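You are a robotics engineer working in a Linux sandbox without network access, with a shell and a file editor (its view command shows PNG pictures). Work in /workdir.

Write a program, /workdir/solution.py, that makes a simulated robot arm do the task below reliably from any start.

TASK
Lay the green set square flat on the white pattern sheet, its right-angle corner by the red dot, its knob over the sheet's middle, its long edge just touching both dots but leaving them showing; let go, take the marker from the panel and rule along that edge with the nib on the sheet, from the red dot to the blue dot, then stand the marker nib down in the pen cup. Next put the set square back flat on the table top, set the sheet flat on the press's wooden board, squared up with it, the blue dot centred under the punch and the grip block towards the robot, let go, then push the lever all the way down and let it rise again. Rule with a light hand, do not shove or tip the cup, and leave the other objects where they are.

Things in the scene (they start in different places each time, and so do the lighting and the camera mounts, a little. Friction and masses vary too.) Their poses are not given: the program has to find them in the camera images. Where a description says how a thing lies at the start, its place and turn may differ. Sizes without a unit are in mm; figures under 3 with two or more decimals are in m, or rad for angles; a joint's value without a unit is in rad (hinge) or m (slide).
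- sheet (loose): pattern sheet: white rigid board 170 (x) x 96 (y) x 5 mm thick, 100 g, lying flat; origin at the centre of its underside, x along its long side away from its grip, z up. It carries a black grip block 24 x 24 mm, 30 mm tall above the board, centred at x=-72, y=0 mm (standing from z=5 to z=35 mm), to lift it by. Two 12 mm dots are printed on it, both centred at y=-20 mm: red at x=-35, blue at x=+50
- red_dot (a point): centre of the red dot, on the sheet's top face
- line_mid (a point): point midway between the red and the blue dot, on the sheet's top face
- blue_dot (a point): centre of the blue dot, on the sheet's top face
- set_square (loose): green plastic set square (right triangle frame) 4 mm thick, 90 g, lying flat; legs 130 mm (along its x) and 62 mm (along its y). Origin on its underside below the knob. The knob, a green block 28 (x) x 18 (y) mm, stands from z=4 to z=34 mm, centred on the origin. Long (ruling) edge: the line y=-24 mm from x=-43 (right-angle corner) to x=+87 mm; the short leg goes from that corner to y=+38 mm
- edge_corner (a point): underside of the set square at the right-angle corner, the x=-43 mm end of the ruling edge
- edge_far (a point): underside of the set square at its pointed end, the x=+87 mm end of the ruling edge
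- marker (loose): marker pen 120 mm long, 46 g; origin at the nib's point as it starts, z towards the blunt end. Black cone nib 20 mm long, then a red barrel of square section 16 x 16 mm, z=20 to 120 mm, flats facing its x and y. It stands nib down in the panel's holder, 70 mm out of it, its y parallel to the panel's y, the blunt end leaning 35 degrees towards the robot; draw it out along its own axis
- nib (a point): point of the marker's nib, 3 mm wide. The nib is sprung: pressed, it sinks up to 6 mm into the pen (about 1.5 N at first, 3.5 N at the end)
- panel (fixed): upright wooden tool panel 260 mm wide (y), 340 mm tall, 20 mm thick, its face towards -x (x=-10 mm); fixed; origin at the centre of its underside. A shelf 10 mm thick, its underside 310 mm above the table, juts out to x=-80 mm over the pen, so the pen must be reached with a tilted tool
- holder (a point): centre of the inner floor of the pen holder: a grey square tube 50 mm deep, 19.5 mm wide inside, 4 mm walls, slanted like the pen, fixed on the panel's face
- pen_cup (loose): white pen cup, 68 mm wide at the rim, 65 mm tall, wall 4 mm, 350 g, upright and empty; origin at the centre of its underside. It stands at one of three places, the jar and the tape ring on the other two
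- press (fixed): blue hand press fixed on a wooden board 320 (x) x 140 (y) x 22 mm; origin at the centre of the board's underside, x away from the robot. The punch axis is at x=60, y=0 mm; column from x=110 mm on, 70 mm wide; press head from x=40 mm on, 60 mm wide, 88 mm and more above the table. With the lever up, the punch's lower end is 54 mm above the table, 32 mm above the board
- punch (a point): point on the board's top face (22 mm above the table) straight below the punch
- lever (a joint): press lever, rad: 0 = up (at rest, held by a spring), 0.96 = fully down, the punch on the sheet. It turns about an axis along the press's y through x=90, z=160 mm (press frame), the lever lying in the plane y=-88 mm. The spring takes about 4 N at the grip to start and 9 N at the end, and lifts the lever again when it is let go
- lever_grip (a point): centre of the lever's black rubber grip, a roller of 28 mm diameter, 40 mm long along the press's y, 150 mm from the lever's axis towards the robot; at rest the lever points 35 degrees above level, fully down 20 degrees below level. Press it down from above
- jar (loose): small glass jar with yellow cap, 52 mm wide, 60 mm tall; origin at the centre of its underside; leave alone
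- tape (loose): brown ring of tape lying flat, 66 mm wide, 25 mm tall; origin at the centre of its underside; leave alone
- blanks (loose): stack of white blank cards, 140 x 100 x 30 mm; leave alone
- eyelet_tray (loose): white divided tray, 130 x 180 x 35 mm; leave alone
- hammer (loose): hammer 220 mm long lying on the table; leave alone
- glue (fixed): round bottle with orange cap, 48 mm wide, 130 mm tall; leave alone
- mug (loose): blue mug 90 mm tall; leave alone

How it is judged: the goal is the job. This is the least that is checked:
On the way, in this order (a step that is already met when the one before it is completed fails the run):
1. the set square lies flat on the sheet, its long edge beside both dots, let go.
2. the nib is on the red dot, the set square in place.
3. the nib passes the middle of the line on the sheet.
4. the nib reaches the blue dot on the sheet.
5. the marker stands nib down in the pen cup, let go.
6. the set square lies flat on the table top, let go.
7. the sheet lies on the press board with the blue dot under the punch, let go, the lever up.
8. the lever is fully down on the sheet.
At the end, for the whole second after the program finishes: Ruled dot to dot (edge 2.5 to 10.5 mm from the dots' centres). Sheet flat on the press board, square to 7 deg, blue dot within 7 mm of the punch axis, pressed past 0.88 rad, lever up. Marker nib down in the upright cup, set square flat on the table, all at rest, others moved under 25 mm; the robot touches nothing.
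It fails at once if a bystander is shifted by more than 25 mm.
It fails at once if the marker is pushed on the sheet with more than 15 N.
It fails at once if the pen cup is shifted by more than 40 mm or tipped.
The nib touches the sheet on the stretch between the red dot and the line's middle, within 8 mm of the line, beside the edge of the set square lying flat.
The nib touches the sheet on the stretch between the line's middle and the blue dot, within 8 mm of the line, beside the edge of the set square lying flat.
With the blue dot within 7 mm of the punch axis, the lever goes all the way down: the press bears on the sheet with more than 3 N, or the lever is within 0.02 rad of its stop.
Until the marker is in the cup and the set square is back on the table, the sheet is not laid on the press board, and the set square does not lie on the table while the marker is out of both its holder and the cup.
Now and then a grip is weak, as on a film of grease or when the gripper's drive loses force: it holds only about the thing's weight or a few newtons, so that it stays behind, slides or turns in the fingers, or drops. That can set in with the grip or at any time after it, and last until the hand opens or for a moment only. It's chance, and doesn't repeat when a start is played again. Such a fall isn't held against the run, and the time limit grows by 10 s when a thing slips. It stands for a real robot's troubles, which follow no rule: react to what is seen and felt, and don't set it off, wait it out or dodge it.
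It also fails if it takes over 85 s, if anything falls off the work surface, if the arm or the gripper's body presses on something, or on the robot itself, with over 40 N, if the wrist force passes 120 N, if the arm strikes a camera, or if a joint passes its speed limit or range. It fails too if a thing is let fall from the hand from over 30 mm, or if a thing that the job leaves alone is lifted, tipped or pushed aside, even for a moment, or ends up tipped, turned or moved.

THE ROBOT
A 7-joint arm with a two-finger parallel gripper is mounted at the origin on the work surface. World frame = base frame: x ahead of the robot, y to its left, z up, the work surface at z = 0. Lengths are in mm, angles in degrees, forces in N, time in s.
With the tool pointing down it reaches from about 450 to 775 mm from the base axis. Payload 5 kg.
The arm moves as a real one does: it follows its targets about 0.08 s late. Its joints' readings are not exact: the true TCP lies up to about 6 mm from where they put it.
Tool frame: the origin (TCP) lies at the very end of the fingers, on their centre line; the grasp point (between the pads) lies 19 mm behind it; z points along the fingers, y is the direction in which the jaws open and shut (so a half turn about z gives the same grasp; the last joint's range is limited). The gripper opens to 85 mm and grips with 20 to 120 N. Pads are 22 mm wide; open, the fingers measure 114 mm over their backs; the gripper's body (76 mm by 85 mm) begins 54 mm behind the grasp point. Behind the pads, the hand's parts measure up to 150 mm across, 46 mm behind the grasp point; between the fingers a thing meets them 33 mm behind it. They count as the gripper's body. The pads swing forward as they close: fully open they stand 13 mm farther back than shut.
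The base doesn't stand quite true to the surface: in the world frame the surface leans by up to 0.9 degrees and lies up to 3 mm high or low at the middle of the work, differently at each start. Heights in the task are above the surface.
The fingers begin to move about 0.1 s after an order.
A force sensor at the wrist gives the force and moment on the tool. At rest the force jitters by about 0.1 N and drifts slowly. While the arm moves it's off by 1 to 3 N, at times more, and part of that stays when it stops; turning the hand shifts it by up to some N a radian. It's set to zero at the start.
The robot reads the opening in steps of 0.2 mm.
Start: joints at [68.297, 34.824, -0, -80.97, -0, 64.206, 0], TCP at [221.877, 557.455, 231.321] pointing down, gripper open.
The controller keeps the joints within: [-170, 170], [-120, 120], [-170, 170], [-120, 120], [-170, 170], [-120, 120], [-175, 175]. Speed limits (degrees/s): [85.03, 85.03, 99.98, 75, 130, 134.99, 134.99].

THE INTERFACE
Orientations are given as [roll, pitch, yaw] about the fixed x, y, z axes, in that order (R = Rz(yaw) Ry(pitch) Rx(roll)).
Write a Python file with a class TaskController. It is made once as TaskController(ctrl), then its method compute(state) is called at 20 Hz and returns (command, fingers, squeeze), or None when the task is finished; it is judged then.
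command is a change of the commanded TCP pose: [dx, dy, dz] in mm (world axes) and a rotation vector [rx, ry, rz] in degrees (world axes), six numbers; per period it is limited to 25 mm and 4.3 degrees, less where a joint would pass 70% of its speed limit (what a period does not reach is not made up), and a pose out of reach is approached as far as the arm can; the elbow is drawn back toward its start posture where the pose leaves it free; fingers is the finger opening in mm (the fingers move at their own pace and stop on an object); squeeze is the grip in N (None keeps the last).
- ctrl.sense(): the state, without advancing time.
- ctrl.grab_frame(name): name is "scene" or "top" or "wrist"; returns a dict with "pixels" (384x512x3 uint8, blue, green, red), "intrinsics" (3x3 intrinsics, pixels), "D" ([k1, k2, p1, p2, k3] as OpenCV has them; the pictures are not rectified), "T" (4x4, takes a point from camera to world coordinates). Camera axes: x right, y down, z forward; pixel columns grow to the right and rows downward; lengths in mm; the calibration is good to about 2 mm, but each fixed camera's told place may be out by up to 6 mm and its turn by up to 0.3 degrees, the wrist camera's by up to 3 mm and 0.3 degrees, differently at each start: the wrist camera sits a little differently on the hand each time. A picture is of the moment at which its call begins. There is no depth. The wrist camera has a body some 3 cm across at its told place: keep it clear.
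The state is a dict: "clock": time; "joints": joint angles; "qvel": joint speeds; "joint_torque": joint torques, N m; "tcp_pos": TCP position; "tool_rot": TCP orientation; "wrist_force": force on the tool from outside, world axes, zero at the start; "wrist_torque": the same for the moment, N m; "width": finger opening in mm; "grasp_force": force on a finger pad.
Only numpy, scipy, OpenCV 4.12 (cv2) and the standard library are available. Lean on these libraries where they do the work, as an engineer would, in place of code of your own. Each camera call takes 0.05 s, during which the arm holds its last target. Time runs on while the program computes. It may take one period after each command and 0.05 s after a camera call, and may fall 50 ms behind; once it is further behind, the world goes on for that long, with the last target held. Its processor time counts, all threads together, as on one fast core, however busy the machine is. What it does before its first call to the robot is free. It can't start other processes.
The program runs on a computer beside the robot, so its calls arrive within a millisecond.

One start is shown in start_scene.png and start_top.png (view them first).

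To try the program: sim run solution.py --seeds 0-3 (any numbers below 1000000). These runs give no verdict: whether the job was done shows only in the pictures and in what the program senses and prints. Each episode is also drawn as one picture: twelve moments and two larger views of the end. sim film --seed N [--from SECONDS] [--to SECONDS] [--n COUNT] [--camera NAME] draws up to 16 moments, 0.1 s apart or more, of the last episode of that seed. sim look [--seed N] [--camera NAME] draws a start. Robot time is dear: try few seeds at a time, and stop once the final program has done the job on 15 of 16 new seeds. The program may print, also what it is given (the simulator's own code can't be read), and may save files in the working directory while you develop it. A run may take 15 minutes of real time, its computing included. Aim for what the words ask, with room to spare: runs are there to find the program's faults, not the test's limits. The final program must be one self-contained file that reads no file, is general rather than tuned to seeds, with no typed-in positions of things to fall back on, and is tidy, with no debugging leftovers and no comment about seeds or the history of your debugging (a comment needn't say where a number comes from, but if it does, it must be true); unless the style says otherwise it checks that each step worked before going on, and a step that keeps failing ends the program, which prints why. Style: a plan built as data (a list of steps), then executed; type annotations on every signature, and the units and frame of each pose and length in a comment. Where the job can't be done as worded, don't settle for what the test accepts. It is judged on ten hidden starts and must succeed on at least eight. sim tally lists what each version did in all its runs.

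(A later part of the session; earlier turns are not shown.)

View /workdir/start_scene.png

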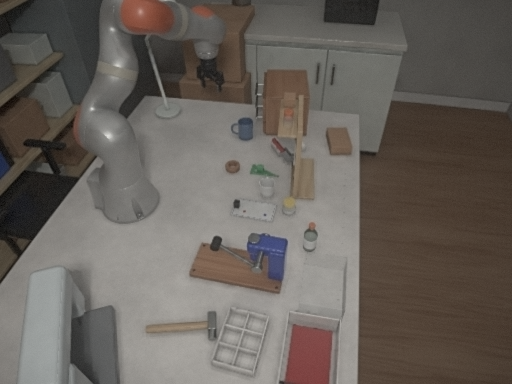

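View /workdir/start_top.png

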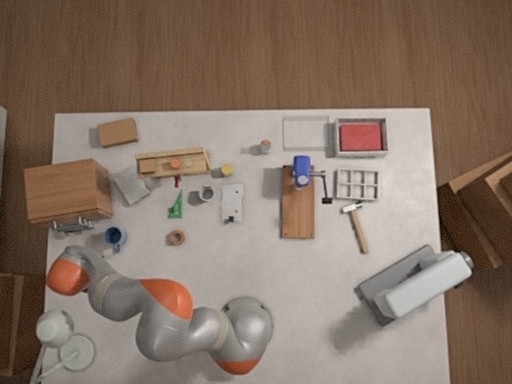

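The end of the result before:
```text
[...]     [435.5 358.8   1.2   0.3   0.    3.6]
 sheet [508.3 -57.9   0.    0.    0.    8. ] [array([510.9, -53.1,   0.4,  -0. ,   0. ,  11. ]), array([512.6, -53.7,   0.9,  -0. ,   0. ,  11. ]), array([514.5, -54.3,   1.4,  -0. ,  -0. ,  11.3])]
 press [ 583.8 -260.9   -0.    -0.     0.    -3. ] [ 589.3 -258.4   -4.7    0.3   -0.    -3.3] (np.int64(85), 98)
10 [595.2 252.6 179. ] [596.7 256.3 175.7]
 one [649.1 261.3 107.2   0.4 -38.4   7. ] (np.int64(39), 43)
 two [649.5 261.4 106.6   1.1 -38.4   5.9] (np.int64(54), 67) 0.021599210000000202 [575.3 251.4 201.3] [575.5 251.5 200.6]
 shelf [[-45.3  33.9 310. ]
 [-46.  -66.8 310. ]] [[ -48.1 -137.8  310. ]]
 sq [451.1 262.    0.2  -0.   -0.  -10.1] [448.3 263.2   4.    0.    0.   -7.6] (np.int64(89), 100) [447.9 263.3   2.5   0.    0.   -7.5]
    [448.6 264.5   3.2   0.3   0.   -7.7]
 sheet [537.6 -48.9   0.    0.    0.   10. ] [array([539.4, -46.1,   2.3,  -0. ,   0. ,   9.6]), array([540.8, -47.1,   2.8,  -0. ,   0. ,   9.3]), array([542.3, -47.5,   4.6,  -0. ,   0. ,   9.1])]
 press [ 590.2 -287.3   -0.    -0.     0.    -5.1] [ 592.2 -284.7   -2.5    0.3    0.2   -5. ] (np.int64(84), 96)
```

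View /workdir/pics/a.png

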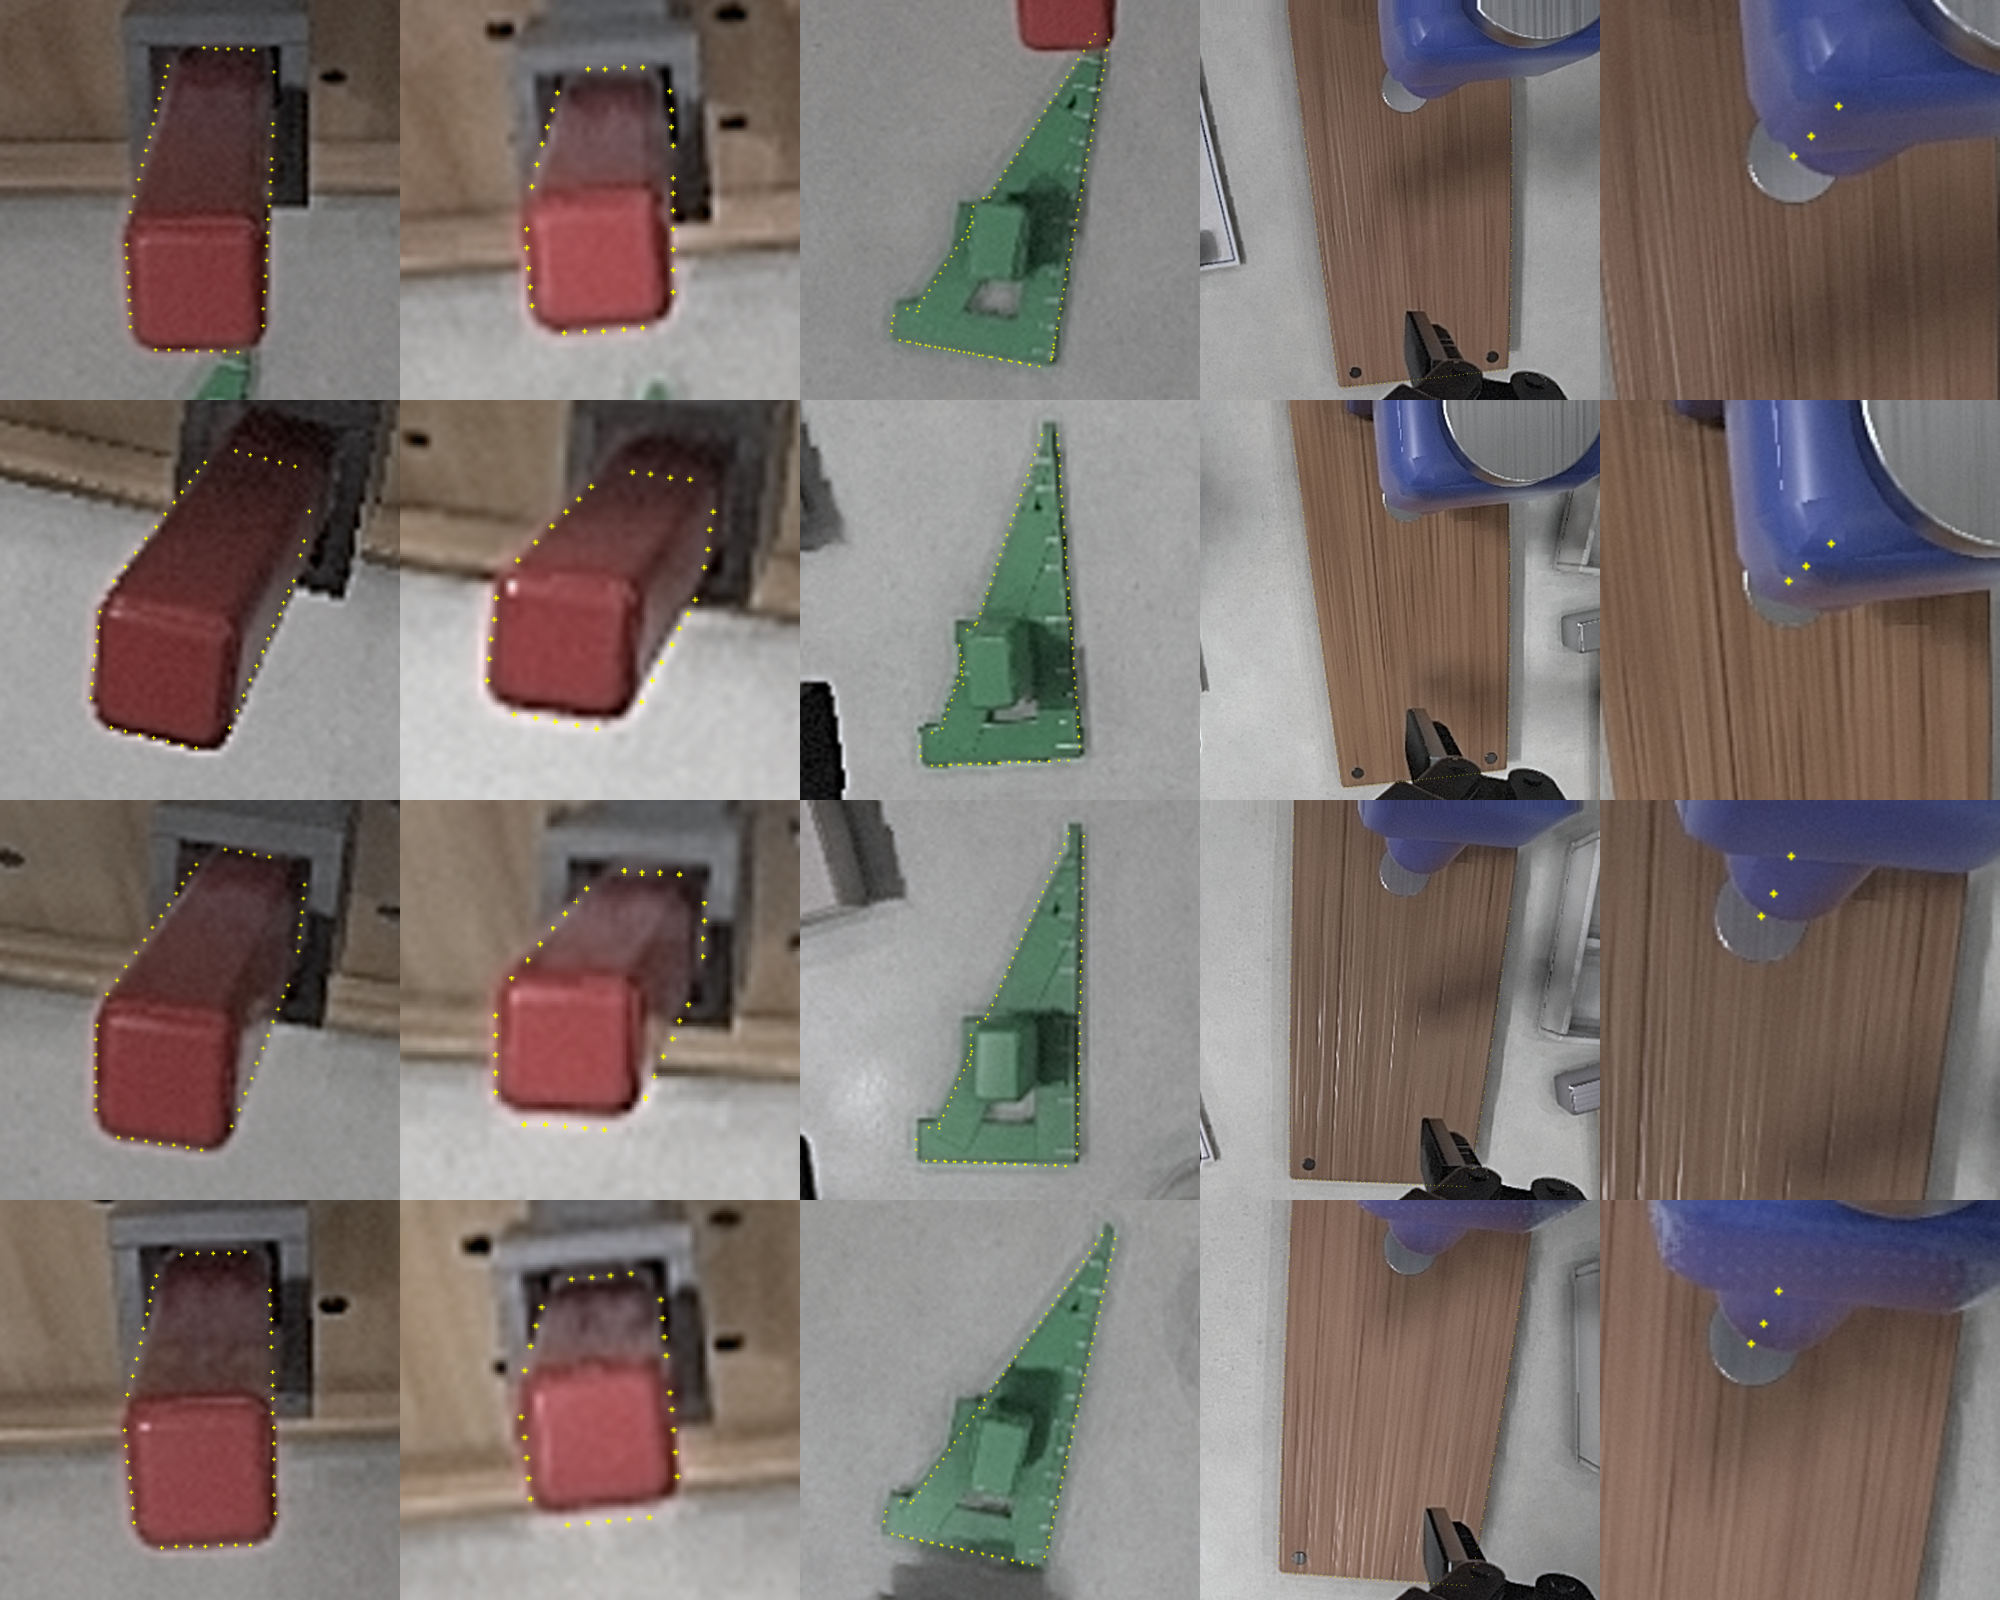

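```bash
cd /workdir/dev; python3 - <<'E'
from ed import *
p='part1.py'
sub(p,"((8, 6.8), (6.8, 8))","((7.9, 6.4), (6.4, 7.9))")
sub(p,"HOLSTERED = Shape(RED, [prism(BARREL, 50, 120)], [block((-9, 9), (-9, 9), (50, 52))])","HOLSTERED = Shape(RED, [prism(BARREL, 50, 119.5)], [block((-14, 14), (-12, 12), (40, 54))])")
sub(p,"(87, -20.5), (-43, 35)","(87, -20), (-43, 35.5)")
sub(p,"colourful = cv2.blur((np.abs(red - green) + np.abs(blue - green)) / (top.grey + 10), (13, 13))","colourful = cv2.dilate(cv2.blur(np.abs(red - green) + np.abs(blue - green), (3, 3)), np.ones((9, 9)))")
sub(p,"read(colourful, pixels) < 0.09","read(colourful, pixels) < 22")
E
cat > part2.py <<'E'

# --------------------------------------------------------------------------------- clearance

WRIST_BACK = 299.4                          # from the TCP back to the wrist centre, mm
SHOULDER = np.array([0, 0, 360.0])          # mm
UPPER_ARM, FOREARM = 420.0, 400.0           # mm
WRIST_SPAN = (411.0, 810.0)                 # shoulder to wrist, elbow bent and stretched, mm
CAMERA = np.array([67.0, 20.5, -143.0])     # wrist camera, mm, tool frame
MARGIN = 20.0                               # room wanted around the hand, mm


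class Obstacle(NamedTuple):
    """A box, widened all round in its x and y by a radius."""
    centre: Pose
    half: tuple[float, float, float]   # mm, its own frame
    radius: float = 0.0                # mm


def post(at: Array, radius: float, height: float) -> Obstacle:
    """An upright cylinder standing on the table, mm."""
    return Obstacle(pose((at[0], at[1], 0)), (0, 0, height), radius)


def hand_at(point: Sequence[float], yaw: float, tilt: float = 0) -> Hand:
    return np.array([*point, yaw, tilt], float)


def tool_axes(hands: Array) -> Array:
    """Rotation matrices from the tool frame to the world for one hand or many."""
    yaw, tilt = np.radians(hands[..., 3]), np.radians(hands[..., 4])
    cy, sy, ct, st = np.cos(yaw), np.sin(yaw), np.cos(tilt), np.sin(tilt)
    rows = [cy * ct, sy, cy * st, sy * ct, -cy, sy * st, st, 0 * st, -ct]
    return np.stack(rows, -1).reshape(*hands.shape[:-1], 3, 3)


def tool_pose(hand: Hand) -> Pose:
    out = np.eye(4)
    out[:3, :3], out[:3, 3] = tool_axes(hand), hand[:3]
    return out


def raised(hand: Hand, height: float) -> Hand:
    """The hand moved up by a height, mm."""
    return hand + (0, 0, height, 0, 0)


def backed(hand: Hand, distance: float) -> Hand:
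    """The hand moved back along its fingers by a distance, mm."""
    return hand - (*(distance * tool_axes(hand)[:, 2]), 0, 0)


def wrist_of(hands: Array) -> Array:
    """The wrist centre as seen from the shoulder, mm, world axes."""
    return hands[..., :3] - WRIST_BACK * tool_axes(hands)[..., 2] - SHOULDER


def hand_balls(opening: float) -> Array:
    """Balls [x, y, z, radius] (mm, tool frame) that stand for the hand at an opening (mm)."""
    finger = [(opening / 2 + 6, -10, 11), (opening / 2 + 9, -30, 12), (opening / 2 + 17, -55, 19),
              (opening / 4 + 37, -72, 18), (47, -95, 19)]
    stem = [(-105, 40), (-140, 43), (-185, 48), (-230, 55), (-290, 70)]
    return np.array([(0, side * y, z, radius) for y, z, radius in finger for side in (-1, 1)]
                    + [(0, 0, z, radius) for z, radius in stem] + [(*CAMERA, 20)])


def crowding(hands: Array, balls: Array, obstacles: Iterable[Obstacle]) -> Array:
    """For each hand, the summed squares (mm^2) of the room it lacks to obstacles and its reach."""
    centres = hands[:, None, :3] + balls[:, :3] @ tool_axes(hands).transpose(0, 2, 1)
    span = np.linalg.norm(wrist_of(hands), axis=-1)
    lack = (4 * np.maximum(WRIST_SPAN[0] + 8 - span, span - WRIST_SPAN[1] + 8).clip(0)) ** 2
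    for obstacle in obstacles:
        out = np.abs((centres - obstacle.centre[:3, 3]) @ obstacle.centre[:3, :3]) - obstacle.half
        x, y, z = np.moveaxis(out, -1, 0)
        side = np.hypot(x.clip(0), y.clip(0)) + np.maximum(x, y).clip(max=0) - obstacle.radius
        gap = np.hypot(side.clip(0), z.clip(0)) + np.maximum(side, z).clip(max=0) - balls[:, 3]
        lack += (MARGIN - gap.min(1)).clip(0) ** 2
    return lack


def route(start: Hand, goal: Hand, balls: Array, obstacles: Sequence[Obstacle]) -> list[Hand]:
    """Waypoints to a goal: straight, or raised and drawn towards the robot to keep clear."""
    def via(hand: Hand, level: float, inward: float) -> Hand:
        return np.r_[hand[0] - inward, hand[1], max(hand[2], level), hand[3:]]

    def legs(path: Array) -> Array:
        return np.linalg.norm(np.diff(path, axis=0) * (1, 1, 1, 3, 4), axis=1)

    high = max(start[2], goal[2])
    paths = [np.array([start, via(start, level, first), via(goal, level, last), goal])
             for level in (0, high, high + 35, high + 70, high + 110)
             for first in (0, 40, 90) for last in (0, 40, 90)]
    best, best_cost = paths[0], np.inf
    for path in sorted(paths, key=lambda trial: legs(trial).sum()):
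        cost = legs(path).sum()
        if cost >= best_cost:
            break
        hands = np.concatenate([np.linspace(a, b, int(length / 12) + 1)
                                for a, b, length in zip(path, path[1:], legs(path))])
        lack = crowding(hands, balls, obstacles)
        cost += lack.max() + 0.3 * lack.sum()
        if cost < best_cost:
            best, best_cost = path, cost
            worst = lack.max()  #DEV
    note("route", best, worst)  #DEV
    return list(best[1:])


# ------------------------------------------------------------------------------------ motion

PERIOD = 0.05                                      # s
JOINT_RATES = 0.6 * np.array([85.0, 85.0, 75.0])   # joints 1, 2 and 4, degrees/s
TURN_RATE = 65.0                                   # of the tool, degrees/s
KNOCK = 25.0                                       # a force that stops a free move, N


def arm_angles(hands: Array) -> Array:
    """Joints 1, 2 and 4 (degrees) with the elbow upright."""
    x, y, z = wrist_of(hands).T
    cosine = (x * x + y * y + z * z - UPPER_ARM ** 2 - FOREARM ** 2) / (2 * UPPER_ARM * FOREARM)
    elbow = np.arccos(cosine.clip(-1, 1))
    shoulder = (np.arctan2(np.hypot(x, y), z)
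                - np.arctan2(FOREARM * np.sin(elbow), UPPER_ARM + FOREARM * np.cos(elbow)))
    return np.degrees(np.stack([np.arctan2(y, x), shoulder, elbow], -1))


def trajectory(waypoints: Sequence[Hand], speed: float) -> Array:
    """One hand per period through waypoints, within a speed (mm/s) and the joints' rates."""
    hands = np.concatenate([np.linspace(a, b, 12) for a, b in zip(waypoints, waypoints[1:])])
    change = np.diff(hands, axis=0)
    spans = np.max([np.linalg.norm(change[:, :3], axis=1) / speed,
                    np.linalg.norm(change[:, 3:], axis=1) / TURN_RATE,
                    (np.abs(np.diff(arm_angles(hands), axis=0)) / JOINT_RATES).max(1)], axis=0)
    times = np.r_[0, np.cumsum(spans + 1e-9)]
    ticks = np.linspace(0, times[-1], int(np.ceil(times[-1] / PERIOD)) + 1)
    steady = np.stack([np.interp(ticks, times, column) for column in hands.T], -1)
    return uniform_filter1d(np.pad(steady, ((2, 2), (0, 0)), "edge"), 5, axis=0, mode="nearest")[1:]


class Arm:
    """Moves of the arm and the fingers; each yields one command per period."""

    def __init__(self, state: dict[str, Any]) -> None:
        self.state = state
        self.target: Hand = self.hand
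        self.opening = 85.0   # mm
        self.squeeze = 40.0   # N
        self.grip_width: Optional[float] = None   # mm, while something is held

    @property
    def tool(self) -> Pose:
        roll, pitch, yaw = self.state["tool_rot"]
        return pose(self.state["tcp_pos"], yaw, pitch, roll)

    @property
    def hand(self) -> Hand:
        return hand_at(self.state["tcp_pos"], self.state["tool_rot"][2], -self.state["tool_rot"][1])

    @property
    def force(self) -> Array:
        """On the tool, N, world axes."""
        return np.asarray(self.state["wrist_force"], float)

    def step(self, hand: Hand) -> Action:
        turn = Rotation.from_matrix(tool_axes(hand) @ tool_axes(self.target).T).as_rotvec(degrees=True)
        command = np.r_[hand[:3] - self.target[:3], turn]
        self.target = hand
        yield command, self.opening, self.squeeze
        if self.grip_width is not None and self.state["width"] < self.grip_width - 5:
            self.grip_width = None
            raise Fault("it slipped out of the fingers")

    def rest(self, periods: int) -> Action:
        """Hold still; returns the mean force (N) of the later half of the time."""
        forces = []
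        for _ in range(periods):
            yield from self.step(self.target)
            forces.append(self.force)
        return np.mean(forces[periods // 2:], axis=0)

    def move(self, *waypoints: Hand, speed: float = 450) -> Action:
        """Through waypoints at up to a speed (mm/s); backs off from anything that it runs into."""
        before, passed = self.force, [self.target]
        for hand in trajectory([self.target, *waypoints], speed):
            yield from self.step(hand)
            if np.linalg.norm(self.force - before) > KNOCK:
                for earlier in passed[:-8:-1]:
                    yield from self.step(earlier)
                raise Fault("the hand ran into something")
            passed.append(hand)
        yield from self.rest(2)

    def make_up(self) -> Action:
        """In free air: go the rest of the way, should the robot have cut a command short."""
        if np.abs(self.hand - self.target).max() > 1.0:
            yield from self.rest(3)
            note("makeup", self.hand - self.target)  #DEV
            goal, self.target = self.target, self.hand
            roll = Rotation.from_matrix(tool_axes(self.target) @ self.tool[:3, :3].T).as_rotvec(degrees=True)
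            for _ in range(3):
                yield np.r_[0, 0, 0, roll / 3], self.opening, self.squeeze
            yield from self.move(goal, speed=150)

    def feel_down(self, depth: float, speed: float, force: float) -> Action:
        """Down by up to a depth (mm) at a speed (mm/s) until something pushes back by a force (N).

        Returns whether something did; the hand is then left where that was felt.
        """
        free, floor = [self.force[2]], self.target[2] - depth
        while self.target[2] > floor:
            yield from self.step(raised(self.target, -speed * PERIOD))
            if self.force[2] - np.median(free) > force:
                yield from self.step(raised(self.target, self.hand[2] - self.target[2]))
                return True
            free.append(self.force[2])
        return False

    def close(self, width: float, squeeze: float) -> Action:
        """Grip, with a squeeze (N), a thing that should be of a width (mm)."""
        self.opening, self.squeeze = 0.0, squeeze
        widths = []
        while len(widths) < 6 or (np.ptp(widths[-3:]) > 0.3 and len(widths) < 40):
            yield from self.step(self.target)
            widths.append(self.state["width"])
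        if abs(widths[-1] - width) > 3.5:
            raise Fault(f"the fingers stopped at {widths[-1]:.0f} mm, not at {width:.0f} mm")
        self.grip_width = width

    def open(self, opening: float) -> Action:
        """Bring the fingers to an opening (mm)."""
        self.opening, self.grip_width = opening, None
        for _ in range(30):
            if abs(self.state["width"] - opening) < 4:
                break
            yield from self.step(self.target)

E
cat > part3.py <<'E'

# ----------------------------------------------------------------------------------- the job

EDGE_GAP = 6.4                                   # from the dots' centres to the ruling edge, mm
SQUARE_ON_SHEET = pose((0, 4 + EDGE_GAP, 5))     # sheet frame
SHEET_ON_PRESS = pose((10, 20, 22))              # press frame
KNOB_GRASP = (0, 0, 11)                          # TCP, mm, set square frame
BLOCK_GRASP = (GRIP_X, 0, 11)                    # TCP, mm, sheet frame
BARREL_GRASP = (0, 0, 88)                        # TCP, mm, marker frame
MARKER_LEAN = 35.0                               # degrees
PANEL_BEHIND = 108.0                             # from the marker's blunt end to the panel's origin, mm
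OPENING = 42.0                                   # of the fingers around a thing, mm

# How far a pose may be out along (mm) and about (degrees) the thing's own x, y, z.
ROUGH = (15, 15, 6, 0.5, 0.5, 6)
KNOWN = (4, 4, 3, 0.5, 0.5, 2)

# Balls [x, y, z, radius] that stand for a carried thing, mm, its own frame.
BULK = {
    "square": np.array([(x, y, 2, 2) for x, y in ((-42, -23), (0, -23), (30, -23), (60, -23), (86, -22),
                                                  (45, -3), (0, 16), (-42, 37), (-42, 7))]),
    "marker": np.array([(0, 0, 3, 3), (0, 0, 28, 10), (0, 0, 55, 10)]),
    "sheet": np.array([(x, y, 2, 2) for x in np.linspace(-83, 83, 6) for y in np.linspace(-46, 46, 4)]),
}


def lever_grip(angle: float) -> Array:
    """Centre of the lever's roller (mm, press frame) at an angle (degrees) down from rest."""
    slope = np.radians(35 - angle)
    return np.array([90 - 150 * np.cos(slope), -88, 160 + 150 * np.sin(slope)])


def level(at: Pose) -> Pose:
    """The pose with its lean taken out."""
    return pose(at[:3, 3], yaw_of(at))


def needed(found: Optional[Pose], what: str) -> Pose:
    if found is None:
        raise Fault(f"{what} is not where it was expected")
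    return found


class Job:
    """What is known of the scene, and the actions and checks that PLAN is made of."""

    def __init__(self, ctrl: Any, arm: Arm) -> None:
        self.ctrl, self.arm = ctrl, arm
        self.at: dict[str, Pose] = {}            # world poses, as last seen or set down
        self.others: list[Obstacle] = []         # things to leave alone
        self.held: Optional[str] = None
        self.in_hand: Pose = np.eye(4)           # of the held thing, tool frame
        self.marker_place = "holder"             # or "out" or "cup"
        self.nib_forces: list[float] = []        # along the line, N
        self.lever_followed = False

    # ---- looking and getting about

    def look(self, camera: str = "wrist") -> View:
        return View(self.ctrl.grab_frame(camera))

    def obstacles(self, *but: str) -> list[Obstacle]:
        """Everything that stands in the hand's way, but for the things named."""
        panel, press, cup = self.at["panel"], self.at["press"], self.at["cup"][:3, 3]
        groups = {
            "low things": [Obstacle(pose(), (2000, 2000, 30))],
            "others": self.others,
            "panel": [Obstacle(panel, (10, 133, 340)), Obstacle(panel @ pose((-40, 0, 315)), (40, 133, 5)),
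                      Obstacle(panel @ pose((-38, 30, 345)), (28, 100, 25))],
            "press": [Obstacle(press @ pose((100, 0, 140)), (60, 35, 52)),
                      Obstacle(press @ pose((90, -60, 160)), (15, 42, 15)),
                      Obstacle(press @ pose(lever_grip(0), pitch=35) @ pose((70, 0, 0)), (84, 20, 14))],
            "cup": [post(cup, 34, CUP_HEIGHT)],
            "marker": [Obstacle(self.at["holder"] @ pose((0, 0, 25)), (14, 14, 25))],
        }
        if self.marker_place == "holder":
            groups["marker"].append(Obstacle(self.at["holder"] @ pose((0, 0, 85)), (8, 8, 35)))
        elif self.marker_place == "cup":
            groups["marker"].append(Obstacle(self.at["marker"] @ pose((0, 0, 85)), (14, 14, 40)))
        return [obstacle for name, group in groups.items() if name not in but for obstacle in group]

    def balls(self) -> Array:
        """The hand and what it holds as balls, mm, tool frame."""
        if self.held is None:
            return hand_balls(self.arm.opening)
        bulk = BULK[self.held]
        return np.r_[hand_balls(self.arm.state["width"]), np.c_[apply(self.in_hand, bulk[:, :3]), bulk[:, 3]]]

    def travel(self, goal: Hand, first: Optional[Hand] = None) -> Action:
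        """To a goal in free air, clear of everything; by way of a first waypoint if one is given."""
        start = self.arm.target if first is None else first
        yield from self.arm.move(start, *route(start, goal, self.balls(), self.obstacles()))
        yield from self.arm.make_up()

    def roomiest(self, hands: Sequence[Hand], *but: str) -> Hand:
        """The hand with most room around it; the earlier one where it makes little difference."""
        lack = crowding(np.array(hands), self.balls(), self.obstacles(*but))
        return hands[int(np.argmin(lack + np.linspace(0, 30, len(hands))))]

    def viewpoint(self, thing: Pose, spot: Sequence[float]) -> Hand:
        """A free hand near a spot (mm, thing's frame), with the camera over the thing."""
        yaw = np.clip(yaw_of(thing), -60, 60)
        return self.roomiest([hand_at(apply(level(thing), spot) + (-back, 0, up), yaw, tilt)
                              for back, up, tilt in product((0, 25, 50, 80), (0, 30, 60), (0, -8, 10, -16, 20))])

    def hand_for(self, goal: Pose, anchor: Sequence[float] = (0, 0, 0)) -> Hand:
        """The hand that brings the held thing to a goal, exactly so its anchor (mm, its frame)."""
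        tool = goal @ np.linalg.inv(self.in_hand)
        hand = hand_at((0, 0, 0), heading(tool[:, 1]) + 90, np.degrees(np.arcsin(tool[2, 0])))
        hand[3] = wrap(hand[3])
        hand[:3] = apply(goal, anchor) - apply(tool_pose(hand) @ self.in_hand, anchor)
        return hand

    def held_pose(self) -> Pose:
        return self.arm.tool @ self.in_hand

    def grip(self, name: str, width: float, squeeze: float) -> Action:
        """Close on a thing of a width (mm) with a squeeze (N)."""
        yield from self.arm.close(width, squeeze)
        self.held, self.in_hand = name, within(self.arm.tool, self.at[name])

    def let_go(self) -> Action:
        if self.held is not None:
            self.at[self.held], self.held = self.held_pose(), None
        yield from self.arm.open(OPENING)

    def set_down(self, hand: Hand) -> Action:
        """Lower the held thing until it bears on something near the hand's height, and let go."""
        yield from self.arm.move(raised(hand, 4), speed=200)
        touched = yield from self.arm.feel_down(14, 14, 3.0)
        note("touch", touched, self.arm.target - hand)  #DEV
        if not touched:
            raise Fault("nothing was felt under it")
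        yield from self.let_go()

    # ---- survey

    def survey(self) -> Action:
        top, scene = self.look("top"), self.look("scene")
        barrel = spot_marker(top, scene)
        self.at.update(square=spot_square(top), sheet=spot_sheet(top), press=spot_press(top))
        self.at["cup"] = pose(spot_cup(top, scene, self.at["press"], barrel) - (0, 0, CUP_HEIGHT))
        self.others = [post(cap.mean(0), 30, 60) for cap in patches(top, YELLOW, 60)[:1]]
        self.first_top = top

        self.arm.opening = OPENING
        yield from self.arm.move(hand_at(barrel + (-112, 0, 30), 5, 10))
        yield from self.arm.make_up()
        view = self.look()
        barrel = spot_marker(scene, view)
        turns = [pose(barrel, yaw, -MARKER_LEAN - 3) @ pose((0, 0, -90)) for yaw in range(-30, 31, 5)]
        marker = fit([view], HOLSTERED, best_overlap(view, HOLSTERED, turns), (5, 5, 5, 4, 1, 4))
        self.at["holder"] = self.at["marker"] = marker = needed(marker, "the marker")
        self.at["panel"] = pose((*apply(marker, (0, 0, 120))[:2], 0), yaw_of(marker)) @ pose((PANEL_BEHIND, 0, 0))
        self.at["home"] = self.at["square"] = needed(fit([view], SQUARE, self.at["square"], ROUGH), "the set square")

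    # ---- the set square

    def knob_grasps(self, square: Pose) -> tuple[Array, Array]:
        """Hands on the knob at rising tilts, and the room (mm^2) each lacks there or just above."""
        hands = np.array([hand_at(apply(level(square), KNOB_GRASP + np.array([tilt, 0, abs(tilt)]) / 7),
                                  yaw_of(square), tilt) for tilt in (0, -5, 5, -10, 10, -15, 15, 20, 25, 30, 35)])
        obstacles = self.obstacles("low things")
        lack = [crowding(np.array([backed(hand, distance) for hand in hands]), hand_balls(OPENING), obstacles)
                for distance in (0, 20, 40, 60)]
        return hands, np.max(lack, axis=0) + np.abs(hands[:, 4])

    def free_place(self, near: Pose) -> Pose:
        """A pose for the held set square on bare table near another, with room for the hand."""
        top = self.first_top
        marks = cv2.morphologyEx(cv2.blur(top.grey, (2, 2)), cv2.MORPH_GRADIENT, np.ones((3, 3))) / (top.grey + 10)
        busy = ((marks > 0.13) & (cv2.dilate(top.mask(GREEN), np.ones((7, 7))) == 0)).astype(np.float32)
        busy = cv2.blur(busy, (7, 7))
        places = [pose(point, yaw) for yaw in (yaw_of(near), 0) for point in grid(near[:3, 3], 120, 20)]
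        hands = np.array([self.hand_for(place) for place in places])
        upright = hands * (1, 1, 1, 1, 0.3)
        obstacles = self.obstacles("low things")
        lack = np.max([crowding(raised(hands, up), self.balls(), obstacles) for up in (0, 50)]
                      + [crowding(raised(upright, up), hand_balls(OPENING), obstacles) for up in (0, 30, 60)], axis=0)
        covered = read(busy, top.project(np.array([apply(place, BULK["square"][:, :3]) for place in places])))
        away = np.linalg.norm(hands[:, :2] - near[:2, 3], axis=1)
        return places[int(np.argmin(lack + 300 * np.nan_to_num(covered, nan=1).sum(1) + 0.4 * away))]

    def grip_square(self, goal: Pose) -> Action:
        """Grip the knob, if possible at a tilt that suits a goal too; returns whether it does."""
        hands, lack = self.knob_grasps(self.at["square"])
        lack_there = self.knob_grasps(goal)[1]
        choice = int(np.argmin(lack + lack_there))
        suits = (lack + lack_there)[choice] < lack.min() + lack_there.min() + 110
        if not suits:
            choice = int(np.argmin(lack))
        note("tilt", hands[choice], lack, lack_there, suits)  #DEV
        yield from self.travel(backed(hands[choice], 55))
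        self.at["square"] = needed(fit([self.look()], SQUARE, self.at["square"], KNOWN), "the set square")
        grasp = self.knob_grasps(self.at["square"])[0][choice]
        yield from self.arm.move(backed(grasp, 30), grasp, speed=200)
        yield from self.grip("square", 18, 50)
        yield from self.arm.move(raised(grasp, 8), backed(grasp, 55), speed=250)
        return suits

    def take_square_from_table(self) -> Action:
        """Where the marker overhangs the knob, the set square is first drawn out from under it."""
        goal = self.at["sheet"] @ SQUARE_ON_SHEET
        if not (yield from self.grip_square(goal)):
            self.check_square_held()
            yield from self.put_square_on_table()
            yield from self.grip_square(goal)

    def check_square_held(self) -> None:
        seen = needed(fit([self.look()], SQUARE, self.held_pose(), (2, 3, 2, 0.3, 2, 1)), "the held set square")
        self.in_hand = within(self.arm.tool, seen)

    def lay_square_on_sheet(self) -> Action:
        yield from self.travel(self.roomiest([
            self.hand_for(level(self.at["sheet"]) @ SQUARE_ON_SHEET @ pose((-back, 35, up)))
            for back, up in product((30, 15, 0), (55, 85))]))
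        self.at["sheet"] = needed(fit_sheet(self.look(), self.at["sheet"], ROUGH), "the sheet")
        self.check_square_held()
        hand = self.hand_for(level(self.at["sheet"]) @ SQUARE_ON_SHEET, (10, -24, 0))
        yield from self.arm.move(raised(hand, max(40, self.arm.target[2] - hand[2] - 15)), raised(hand, 4))
        yield from self.set_down(hand)
        yield from self.travel(self.viewpoint(self.at["sheet"], (-25, 10, 95)), backed(hand, 45))

    def check_square_on_line(self) -> None:
        view = self.look()
        self.at["sheet"] = sheet = needed(fit_sheet(view, self.at["sheet"], KNOWN), "a dot")
        guess = pose((*self.at["square"][:2, 3], sheet[2, 3] + 5), yaw_of(self.at["square"]))
        self.at["square"] = square = needed(fit([view], SQUARE, guess, (4, 4, 0.5, 0.3, 0.3, 3)), "the set square")
        gaps = -24 - apply(within(square, sheet), [RED_DOT, BLUE_DOT])[:, 1]
        note("gaps", gaps, within(sheet, square)[:3, 3])  #DEV
        if np.abs(gaps - EDGE_GAP).max() > 2.2 or abs(within(sheet, square)[0, 3]) > 7:
            raise Fault(f"the edge lies {gaps[0]:.1f} and {gaps[1]:.1f} mm from the dots' centres")

    def take_square_from_sheet(self) -> Action:
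        yield from self.grip_square(self.at["home"])

    def put_square_on_table(self) -> Action:
        place = self.free_place(self.at["home"])
        yield from self.travel(backed(self.hand_for(place), 55))
        self.check_square_held()
        hand = self.hand_for(place)
        yield from self.set_down(hand)
        yield from self.arm.move(backed(hand, 55))

    def check_square_on_table(self) -> None:
        square = needed(fit([self.look()], SQUARE, level(self.at["square"]), (4, 4, 2, 3, 3, 3)), "the set square")
        self.at["square"] = square
        if lean_of(square) > 6:
            raise Fault("the set square does not lie flat")

    # ---- the marker

    def take_marker(self) -> Action:
        def grasp() -> Hand:
            marker = self.at["marker"]
            return hand_at(apply(marker, BARREL_GRASP), heading(marker[:, 1]) - 90, MARKER_LEAN)

        before = backed(grasp(), 60)
        aside = before + (*apply(pose(yaw=before[3]), (-5, -70, -25)), 0, 0)
        yield from self.travel(aside)
        views = [self.look()]
        yield from self.arm.move(before)
        views.append(self.look())
        self.at["marker"] = needed(fit(views, HOLSTERED, self.at["marker"], (6, 6, 6, 2, 1.5, 2)), "the marker")
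        hand = grasp()
        yield from self.arm.move(backed(hand, 40), hand, speed=200)
        yield from self.grip("marker", 16, 60)
        yield from self.arm.move(backed(hand, 70), speed=130)
        self.marker_place = "out"

    def check_marker_held(self) -> None:
        seen = needed(fit([self.look()], MARKER, self.held_pose(), (3, 3, 3, 1, 2, 1)), "the held marker")
        self.in_hand = within(self.arm.tool, seen)

    def rule_line(self) -> Action:
        def nib_on(point: Array) -> Hand:
            return self.hand_for(level(self.at["sheet"]) @ pose(point))

        yield from self.travel(nib_on(RED_DOT + (-12, 0, 45)))
        self.check_marker_held()
        self.at["sheet"] = needed(fit_sheet(self.look(), self.at["sheet"], KNOWN), "the sheet")
        start, end = nib_on(RED_DOT), nib_on(BLUE_DOT)
        yield from self.arm.move(raised(start, 35), raised(start, 8), speed=200)
        self.look()  #DEV
        free = yield from self.arm.rest(3)
        if not (yield from self.arm.feel_down(20, 10, 1.1)):
            raise Fault("the nib did not meet the sheet")
        sink = self.arm.target[2] - start[2] - 2
        note("sink", sink)  #DEV
        yield from self.arm.move(raised(start, sink))
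        self.look()  #DEV
        self.nib_forces = []
        for hand in trajectory([start, end], 45):
            yield from self.arm.step(raised(hand, sink))
            self.nib_forces.append(self.arm.force[2] - free[2])
        yield from self.arm.rest(3)
        self.look()  #DEV
        note("nib", np.array(self.nib_forces))  #DEV
        yield from self.arm.move(raised(end, 45))

    def stand_marker_in_cup(self) -> Action:
        def hand_in_cup() -> Hand:
            floor = apply(self.at["cup"], (0, 0, 4))
            return self.roomiest([self.hand_for(pose(floor, yaw, pitch)) for pitch in (0, 8, -8)
                                  for yaw in (0, 25, -25, 50, -50, 75, -75)], "cup", "low things")

        yield from self.travel(raised(hand_in_cup(), 85))
        view, rim = self.look(), apply(self.at["cup"], (0, 0, CUP_HEIGHT))
        places = grid(rim, 24, 1.5)
        scores = rim_score(view, places)
        note("rim", scores.max(), places[scores.argmax()] - rim)  #DEV
        self.at["cup"] = pose(places[scores.argmax()] - (0, 0, CUP_HEIGHT))
        hand = hand_in_cup()
        yield from self.arm.move(raised(hand, 75), raised(hand, 10), speed=250)
        touched = yield from self.arm.feel_down(22, 25, 1.4)
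        note("touch", touched, self.arm.target - hand)  #DEV
        yield from self.let_go()
        yield from self.arm.rest(3)
        yield from self.arm.move(backed(hand, 70), speed=250)
        self.marker_place = "cup"
        self.look()  #DEV

    # ---- the sheet and the press

    def measure_press(self) -> Action:
        yield from self.travel(self.viewpoint(self.at["press"], (-105, 45, 110)))
        self.at["press"] = needed(fit([self.look()], BOARD, self.at["press"], ROUGH), "the press")

    def take_sheet(self) -> Action:
        def grasp() -> Hand:
            sheet = level(self.at["sheet"])
            return hand_at(apply(sheet, BLOCK_GRASP), yaw_of(sheet), -8)

        yield from self.travel(backed(grasp(), 55))
        self.at["sheet"] = needed(fit_sheet(self.look(), self.at["sheet"], KNOWN), "the sheet")
        hand = grasp()
        yield from self.arm.move(backed(hand, 30), hand, speed=200)
        yield from self.grip("sheet", 24, 90)
        yield from self.arm.move(raised(hand, self.at["press"][2, 3] + 35 - self.at["sheet"][2, 3]), speed=150)

    def check_sheet_held(self) -> None:
        seen = needed(fit_sheet(self.look(), self.held_pose(), (2, 3, 2, 0.2, 2, 2)), "the held sheet")
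        self.in_hand = within(self.arm.tool, seen)

    def lay_sheet_on_press(self) -> Action:
        goal = level(self.at["press"]) @ SHEET_ON_PRESS
        before = self.hand_for(goal @ pose((-25, 0, 13)))
        yield from self.arm.move(*route(self.arm.target, before, self.balls(), self.obstacles("low things")), speed=300)
        self.check_sheet_held()
        hand = self.hand_for(goal, BLUE_DOT)
        yield from self.arm.move(raised(hand, 11), raised(hand, 4), speed=150)
        yield from self.set_down(hand)
        yield from self.travel(self.viewpoint(self.at["press"], (-125, 30, 85)), backed(hand, 40))

    def check_sheet_on_press(self) -> None:
        view = self.look()
        self.at["press"] = press = needed(fit([view], BOARD, self.at["press"], KNOWN), "the press")
        self.at["sheet"] = sheet = needed(fit_sheet(view, level(self.at["sheet"]), KNOWN), "the sheet")
        on_press = within(press, sheet)
        miss = np.linalg.norm((apply(on_press, BLUE_DOT) - apply(SHEET_ON_PRESS, BLUE_DOT))[:2])
        note("punch", apply(on_press, BLUE_DOT), yaw_of(on_press))  #DEV
        if miss > 4 or abs(yaw_of(on_press)) > 4:
            raise Fault(f"the blue dot lies {miss:.1f} mm off the punch, the sheet {yaw_of(on_press):.1f} degrees askew")

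    def work_lever(self) -> Action:
        def on_roller(angle: float) -> Hand:
            press = level(self.at["press"])
            return hand_at(apply(press, lever_grip(angle) + (0, 0, 14)), yaw_of(press))

        self.arm.opening = 4.0
        yield from self.travel(raised(on_roller(0), 25))
        self.look()  #DEV
        free = self.arm.force[2]
        yield from self.arm.move(*map(on_roller, range(0, 53, 4)), speed=130)
        self.look()  #DEV
        touched = yield from self.arm.feel_down(22, 15, 8)
        force = yield from self.arm.rest(6)
        note("lever", touched, self.arm.target - on_roller(55), force, free)  #DEV
        yield from self.arm.move(*map(on_roller, range(52, 3, -4)), speed=160)
        self.lever_followed = self.arm.force[2] - free > 1.5
        note("lever", self.arm.force[2] - free)  #DEV
        yield from self.arm.move(raised(on_roller(0), 35), speed=130)


# ---------------------------------------------------------------------------------- the plan

class Step(NamedTuple):
    name: str
    action: Callable[[Job], Action]
    check: Optional[Callable[[Job], None]]


PLAN = [
    Step("survey the table", Job.survey, None),
    Step("take the set square", Job.take_square_from_table, Job.check_square_held),
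    Step("lay the set square on the sheet", Job.lay_square_on_sheet, Job.check_square_on_line),
    Step("take the marker", Job.take_marker, Job.check_marker_held),
    Step("rule the line", Job.rule_line, None),
    Step("stand the marker in the cup", Job.stand_marker_in_cup, None),
    Step("take the set square off the sheet", Job.take_square_from_sheet, Job.check_square_held),
    Step("put the set square back", Job.put_square_on_table, Job.check_square_on_table),
    Step("measure the press", Job.measure_press, None),
    Step("take the sheet", Job.take_sheet, Job.check_sheet_held),
    Step("lay the sheet on the press", Job.lay_sheet_on_press, Job.check_sheet_on_press),
    Step("work the lever", Job.work_lever, None),
]


def execute(plan: Sequence[Step], job: Job) -> Action:
    for step in plan:
        note("step", step.name)  #DEV
        try:
            yield from step.action(job)
            if step.check:
                step.check(job)
        except Fault as fault:
            print(step.name, fault)
            return


class TaskController:
    def __init__(self, ctrl: Any) -> None:
        self.arm = Arm(ctrl.sense())
        self.commands = execute(PLAN, Job(ctrl, self.arm))

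    def compute(self, state: dict[str, Any]) -> Optional[Command]:
        self.arm.state = state
        return next(self.commands, None)
E
cat > devtail.py <<'E'

import pickle, traceback
np.set_printoptions(precision=1,suppress=True,linewidth=220)
LOG=dict(states=[],frames=[],notes=[]); NOW=[0]
def P6(T): return np.r_[T[:3,3],Rotation.from_matrix(T[:3,:3]).as_euler('xyz',degrees=True)]
def note(k,*a):
    if k=='fit':
        nm=[n for n,v in globals().items() if v is a[1]]; nm=nm[0] if nm else 'MARKER'
        LOG['notes'].append((len(LOG['frames'])-1,nm,a[2],len(a[0]))); a=(nm,P6(a[2]),int(a[3]),a[4])
    elif k=='dots': a=(P6(a[1]),a[2])
    elif k=='nodots': a=()
    elif k=='cup': a=[np.r_[r[0]*10,r[1][:2]] for r in a[0]]
    elif k=='route':
        if a[1]<30: return
        a=(a[0].round().tolist(),round(a[1]))
    LOG.setdefault('text',[]).append((NOW[0],k,a))
class Spy:
    def __init__(s,c): s.c=c
    def sense(s): return s.c.sense()
    def grab_frame(s,n):
        f=s.c.grab_frame(n); LOG['frames'].append((NOW[0],n,f,LOG['states'][-1][0])); return f
Base=TaskController
class TaskController(Base):
    def __init__(s,c): Base.__init__(s,Spy(c))
    def compute(s,st):
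        NOW[0]=st['clock']; LOG['states'].append((st,s.arm.target,s.arm.grip_width,s.arm.squeeze))
        try: r=Base.compute(s,st)
        except Exception: print(traceback.format_exc()); r=None
        if r is not None and 'inject' in globals(): r=inject(s,st,r)
        if r is None or (st['clock']>84 and len(LOG['states'])%60==0):
            pickle.dump(LOG,open('/workdir/data/run.pkl','wb'))
        T=LOG.get('text',[]); 
        with open('/workdir/data/run.txt','a') as f:
            for t,k,a in T[LOG.get('n',0):]: print(f'{t:.2f}',k,*a,file=f)
        LOG['n']=len(T)
        return r
E
cat > go.sh <<'E'
#!/bin/bash
cd /workdir; cat dev/part1.py dev/part2.py dev/part3.py | grep -v '#DEV' > solution.py
cat dev/part1.py dev/part2.py dev/part3.py dev/devtail.py $INJ > dev/devsol.py
for s in "$@"; do rm -f data/run.txt data/run.pkl; sim run dev/devsol.py --seeds $s | grep -v '^1 run'; mv data/run.pkl data/run_$s.pkl; mv data/run.txt data/run_$s.txt; if [ -z "$Q" ]; then cat data/run_$s.txt; else grep -E " ($Q) " data/run_$s.txt; fi; python3 dev/grips.py $s; done
E
cat > grips.py <<'E'
import pickle,sys,numpy as np,itertools,shutil,time
L=pickle.load(open(f'/workdir/data/run_{sys.argv[1]}.pkl','rb'))
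o=[]
for w,g in itertools.groupby(L['states'],key=lambda s:s[2]):
    g=list(g)
    if w: F=[s[0]['grasp_force'] for s in g]; W=[s[0]['width'] for s in g]; o.append(f"{g[0][0]['clock']:.1f}-{g[-1][0]['clock']:.1f}s F{min(F):.0f}..{max(F):.0f} w{min(W):.1f}..{max(W):.1f}")
print('grips:',' | '.join(o))
E
cat > show.py <<'E'
import sys; sys.path.insert(0,'/workdir')
from common import *
import solution as S
L=pickle.load(open(f'/workdir/data/run_{sys.argv[1]}.pkl','rb')); a,b=(map(float,sys.argv[2:4]) if len(sys.argv)>2 else (0.3,999))
ims=[]
for i,(t,n,f,st) in enumerate(L['frames']):
    if not a<=t<=b: continue
    v=S.View(f); im=f['pixels'].copy()
    for j,nm,at,k in L['notes']:
        if j-k<i<=j:
            p,_=S.outline(v,getattr(S,nm),at)
            for q in v.project(S.apply(at,p)): cv2.circle(im,tuple(np.rint(q).astype(int)),0,(0,255,255),-1)
    cv2.putText(im,f'{t:.2f}',(5,20),0,.7,(0,255,255),2); ims.append(im)
cv2.imwrite('/workdir/pics/a.png',tile(ims[:20],min(4,len(ims))))
E
chmod +x go.sh; ./go.sh 2; python3 show.py 2
```

View /workdir/pics/a.png

```text
seed 2: ran (18.9 s, 0.1 s of it while the program computed)
  peaks (forces smoothed over 0.04 s; joint_speed as a share of its limit): {'wrist_N': 30.4, 'joint_speed': 0.7}
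  printed:
    rule the line the nib did not meet the sheet
seed 2 drawn, picture: /workdir/pics/film_47_2.png
0.00 step survey the table
0.00 fit SQUARE [464.8 326.6   0.2  -0.   -0.    6.2] 29 29
0.00 sheet [0.3 0.8]
0.00 fit BOARD [ 552.4 -290.9   -0.    -0.    -0.     6.5] 54 58
0.00 cup [ 13.4 675.   30. ] [  7.6 460.  -80. ] [   9.2  750.  -140. ] [  3.9 625.  165. ] [  7.7 520.  135. ]
1.50 fit HOLSTERED [657.9 256.3 103.4  -0.9 -37.9  -6.4] 24 30
1.50 fit SQUARE [450.4 328.1  -1.5  -0.1  -0.    8. ] 69 99
1.50 step take the set square
1.50 tilt [450.4 328.1   9.5   8.    0. ] [   0.     5.     5.    10.    10.    19.1   15.    20.    25.   746.6 9505.4] [    0.      5.      5.     10.     10.     15.     15.     20.   3461.4 25674.5 63607.7] True
2.25 fit SQUARE [449.9 326.3   0.8   0.2   0.1   7.9] 99 137
3.85 fit SQUARE [449.5 326.6  55.4   0.2  -0.3   7.7] 63 162
3.85 step lay the set square on the sheet
5.20 dots [537.8 -70.8   1.7  -0.    0.    3.2] [ 0. -0. -0.  0.]
5.20 fit SQUARE [513.3 -30.1  60.4   0.2   0.2   4.1] 63 162
6.90 touch True [-0.   0.  -4.9 -0.   0. ]
7.70 dots [538.  -71.3   2.   -0.    0.    3.4] [-0. -0.  0.  0.]
7.70 fit SQUARE [540.2 -60.7   6.8   0.    0.    2.9] 104 135
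7.70 gaps [6.7 6.1] [ 2.9 10.4  4.8]
7.70 step take the marker
8.95 makeup [ -8.4 -53.3 -21.    2.2  -7.1]
10.40 fit HOLSTERED [653.8 256.9 111.6   0.  -36.3  -6.8] 61 68
12.30 fit MARKER [610.4 264.3 161.4   0.8 -34.1  -7.4] 36 71
12.30 step rule the line
13.75 makeup [14.3 72.6 18.5 -2.   6.8]
14.75 fit MARKER [491.1 -92.6  47.1   0.5  -1.    2.5] 50 71
14.75 dots [538.2 -71.6   1.9  -0.    0.    3.4] [-0.  0. -0. -0.]
grips: 3.4-6.9s F49..53 w17.2..17.2 | 11.5-17.6s F60..60 w15.1..15.1
```

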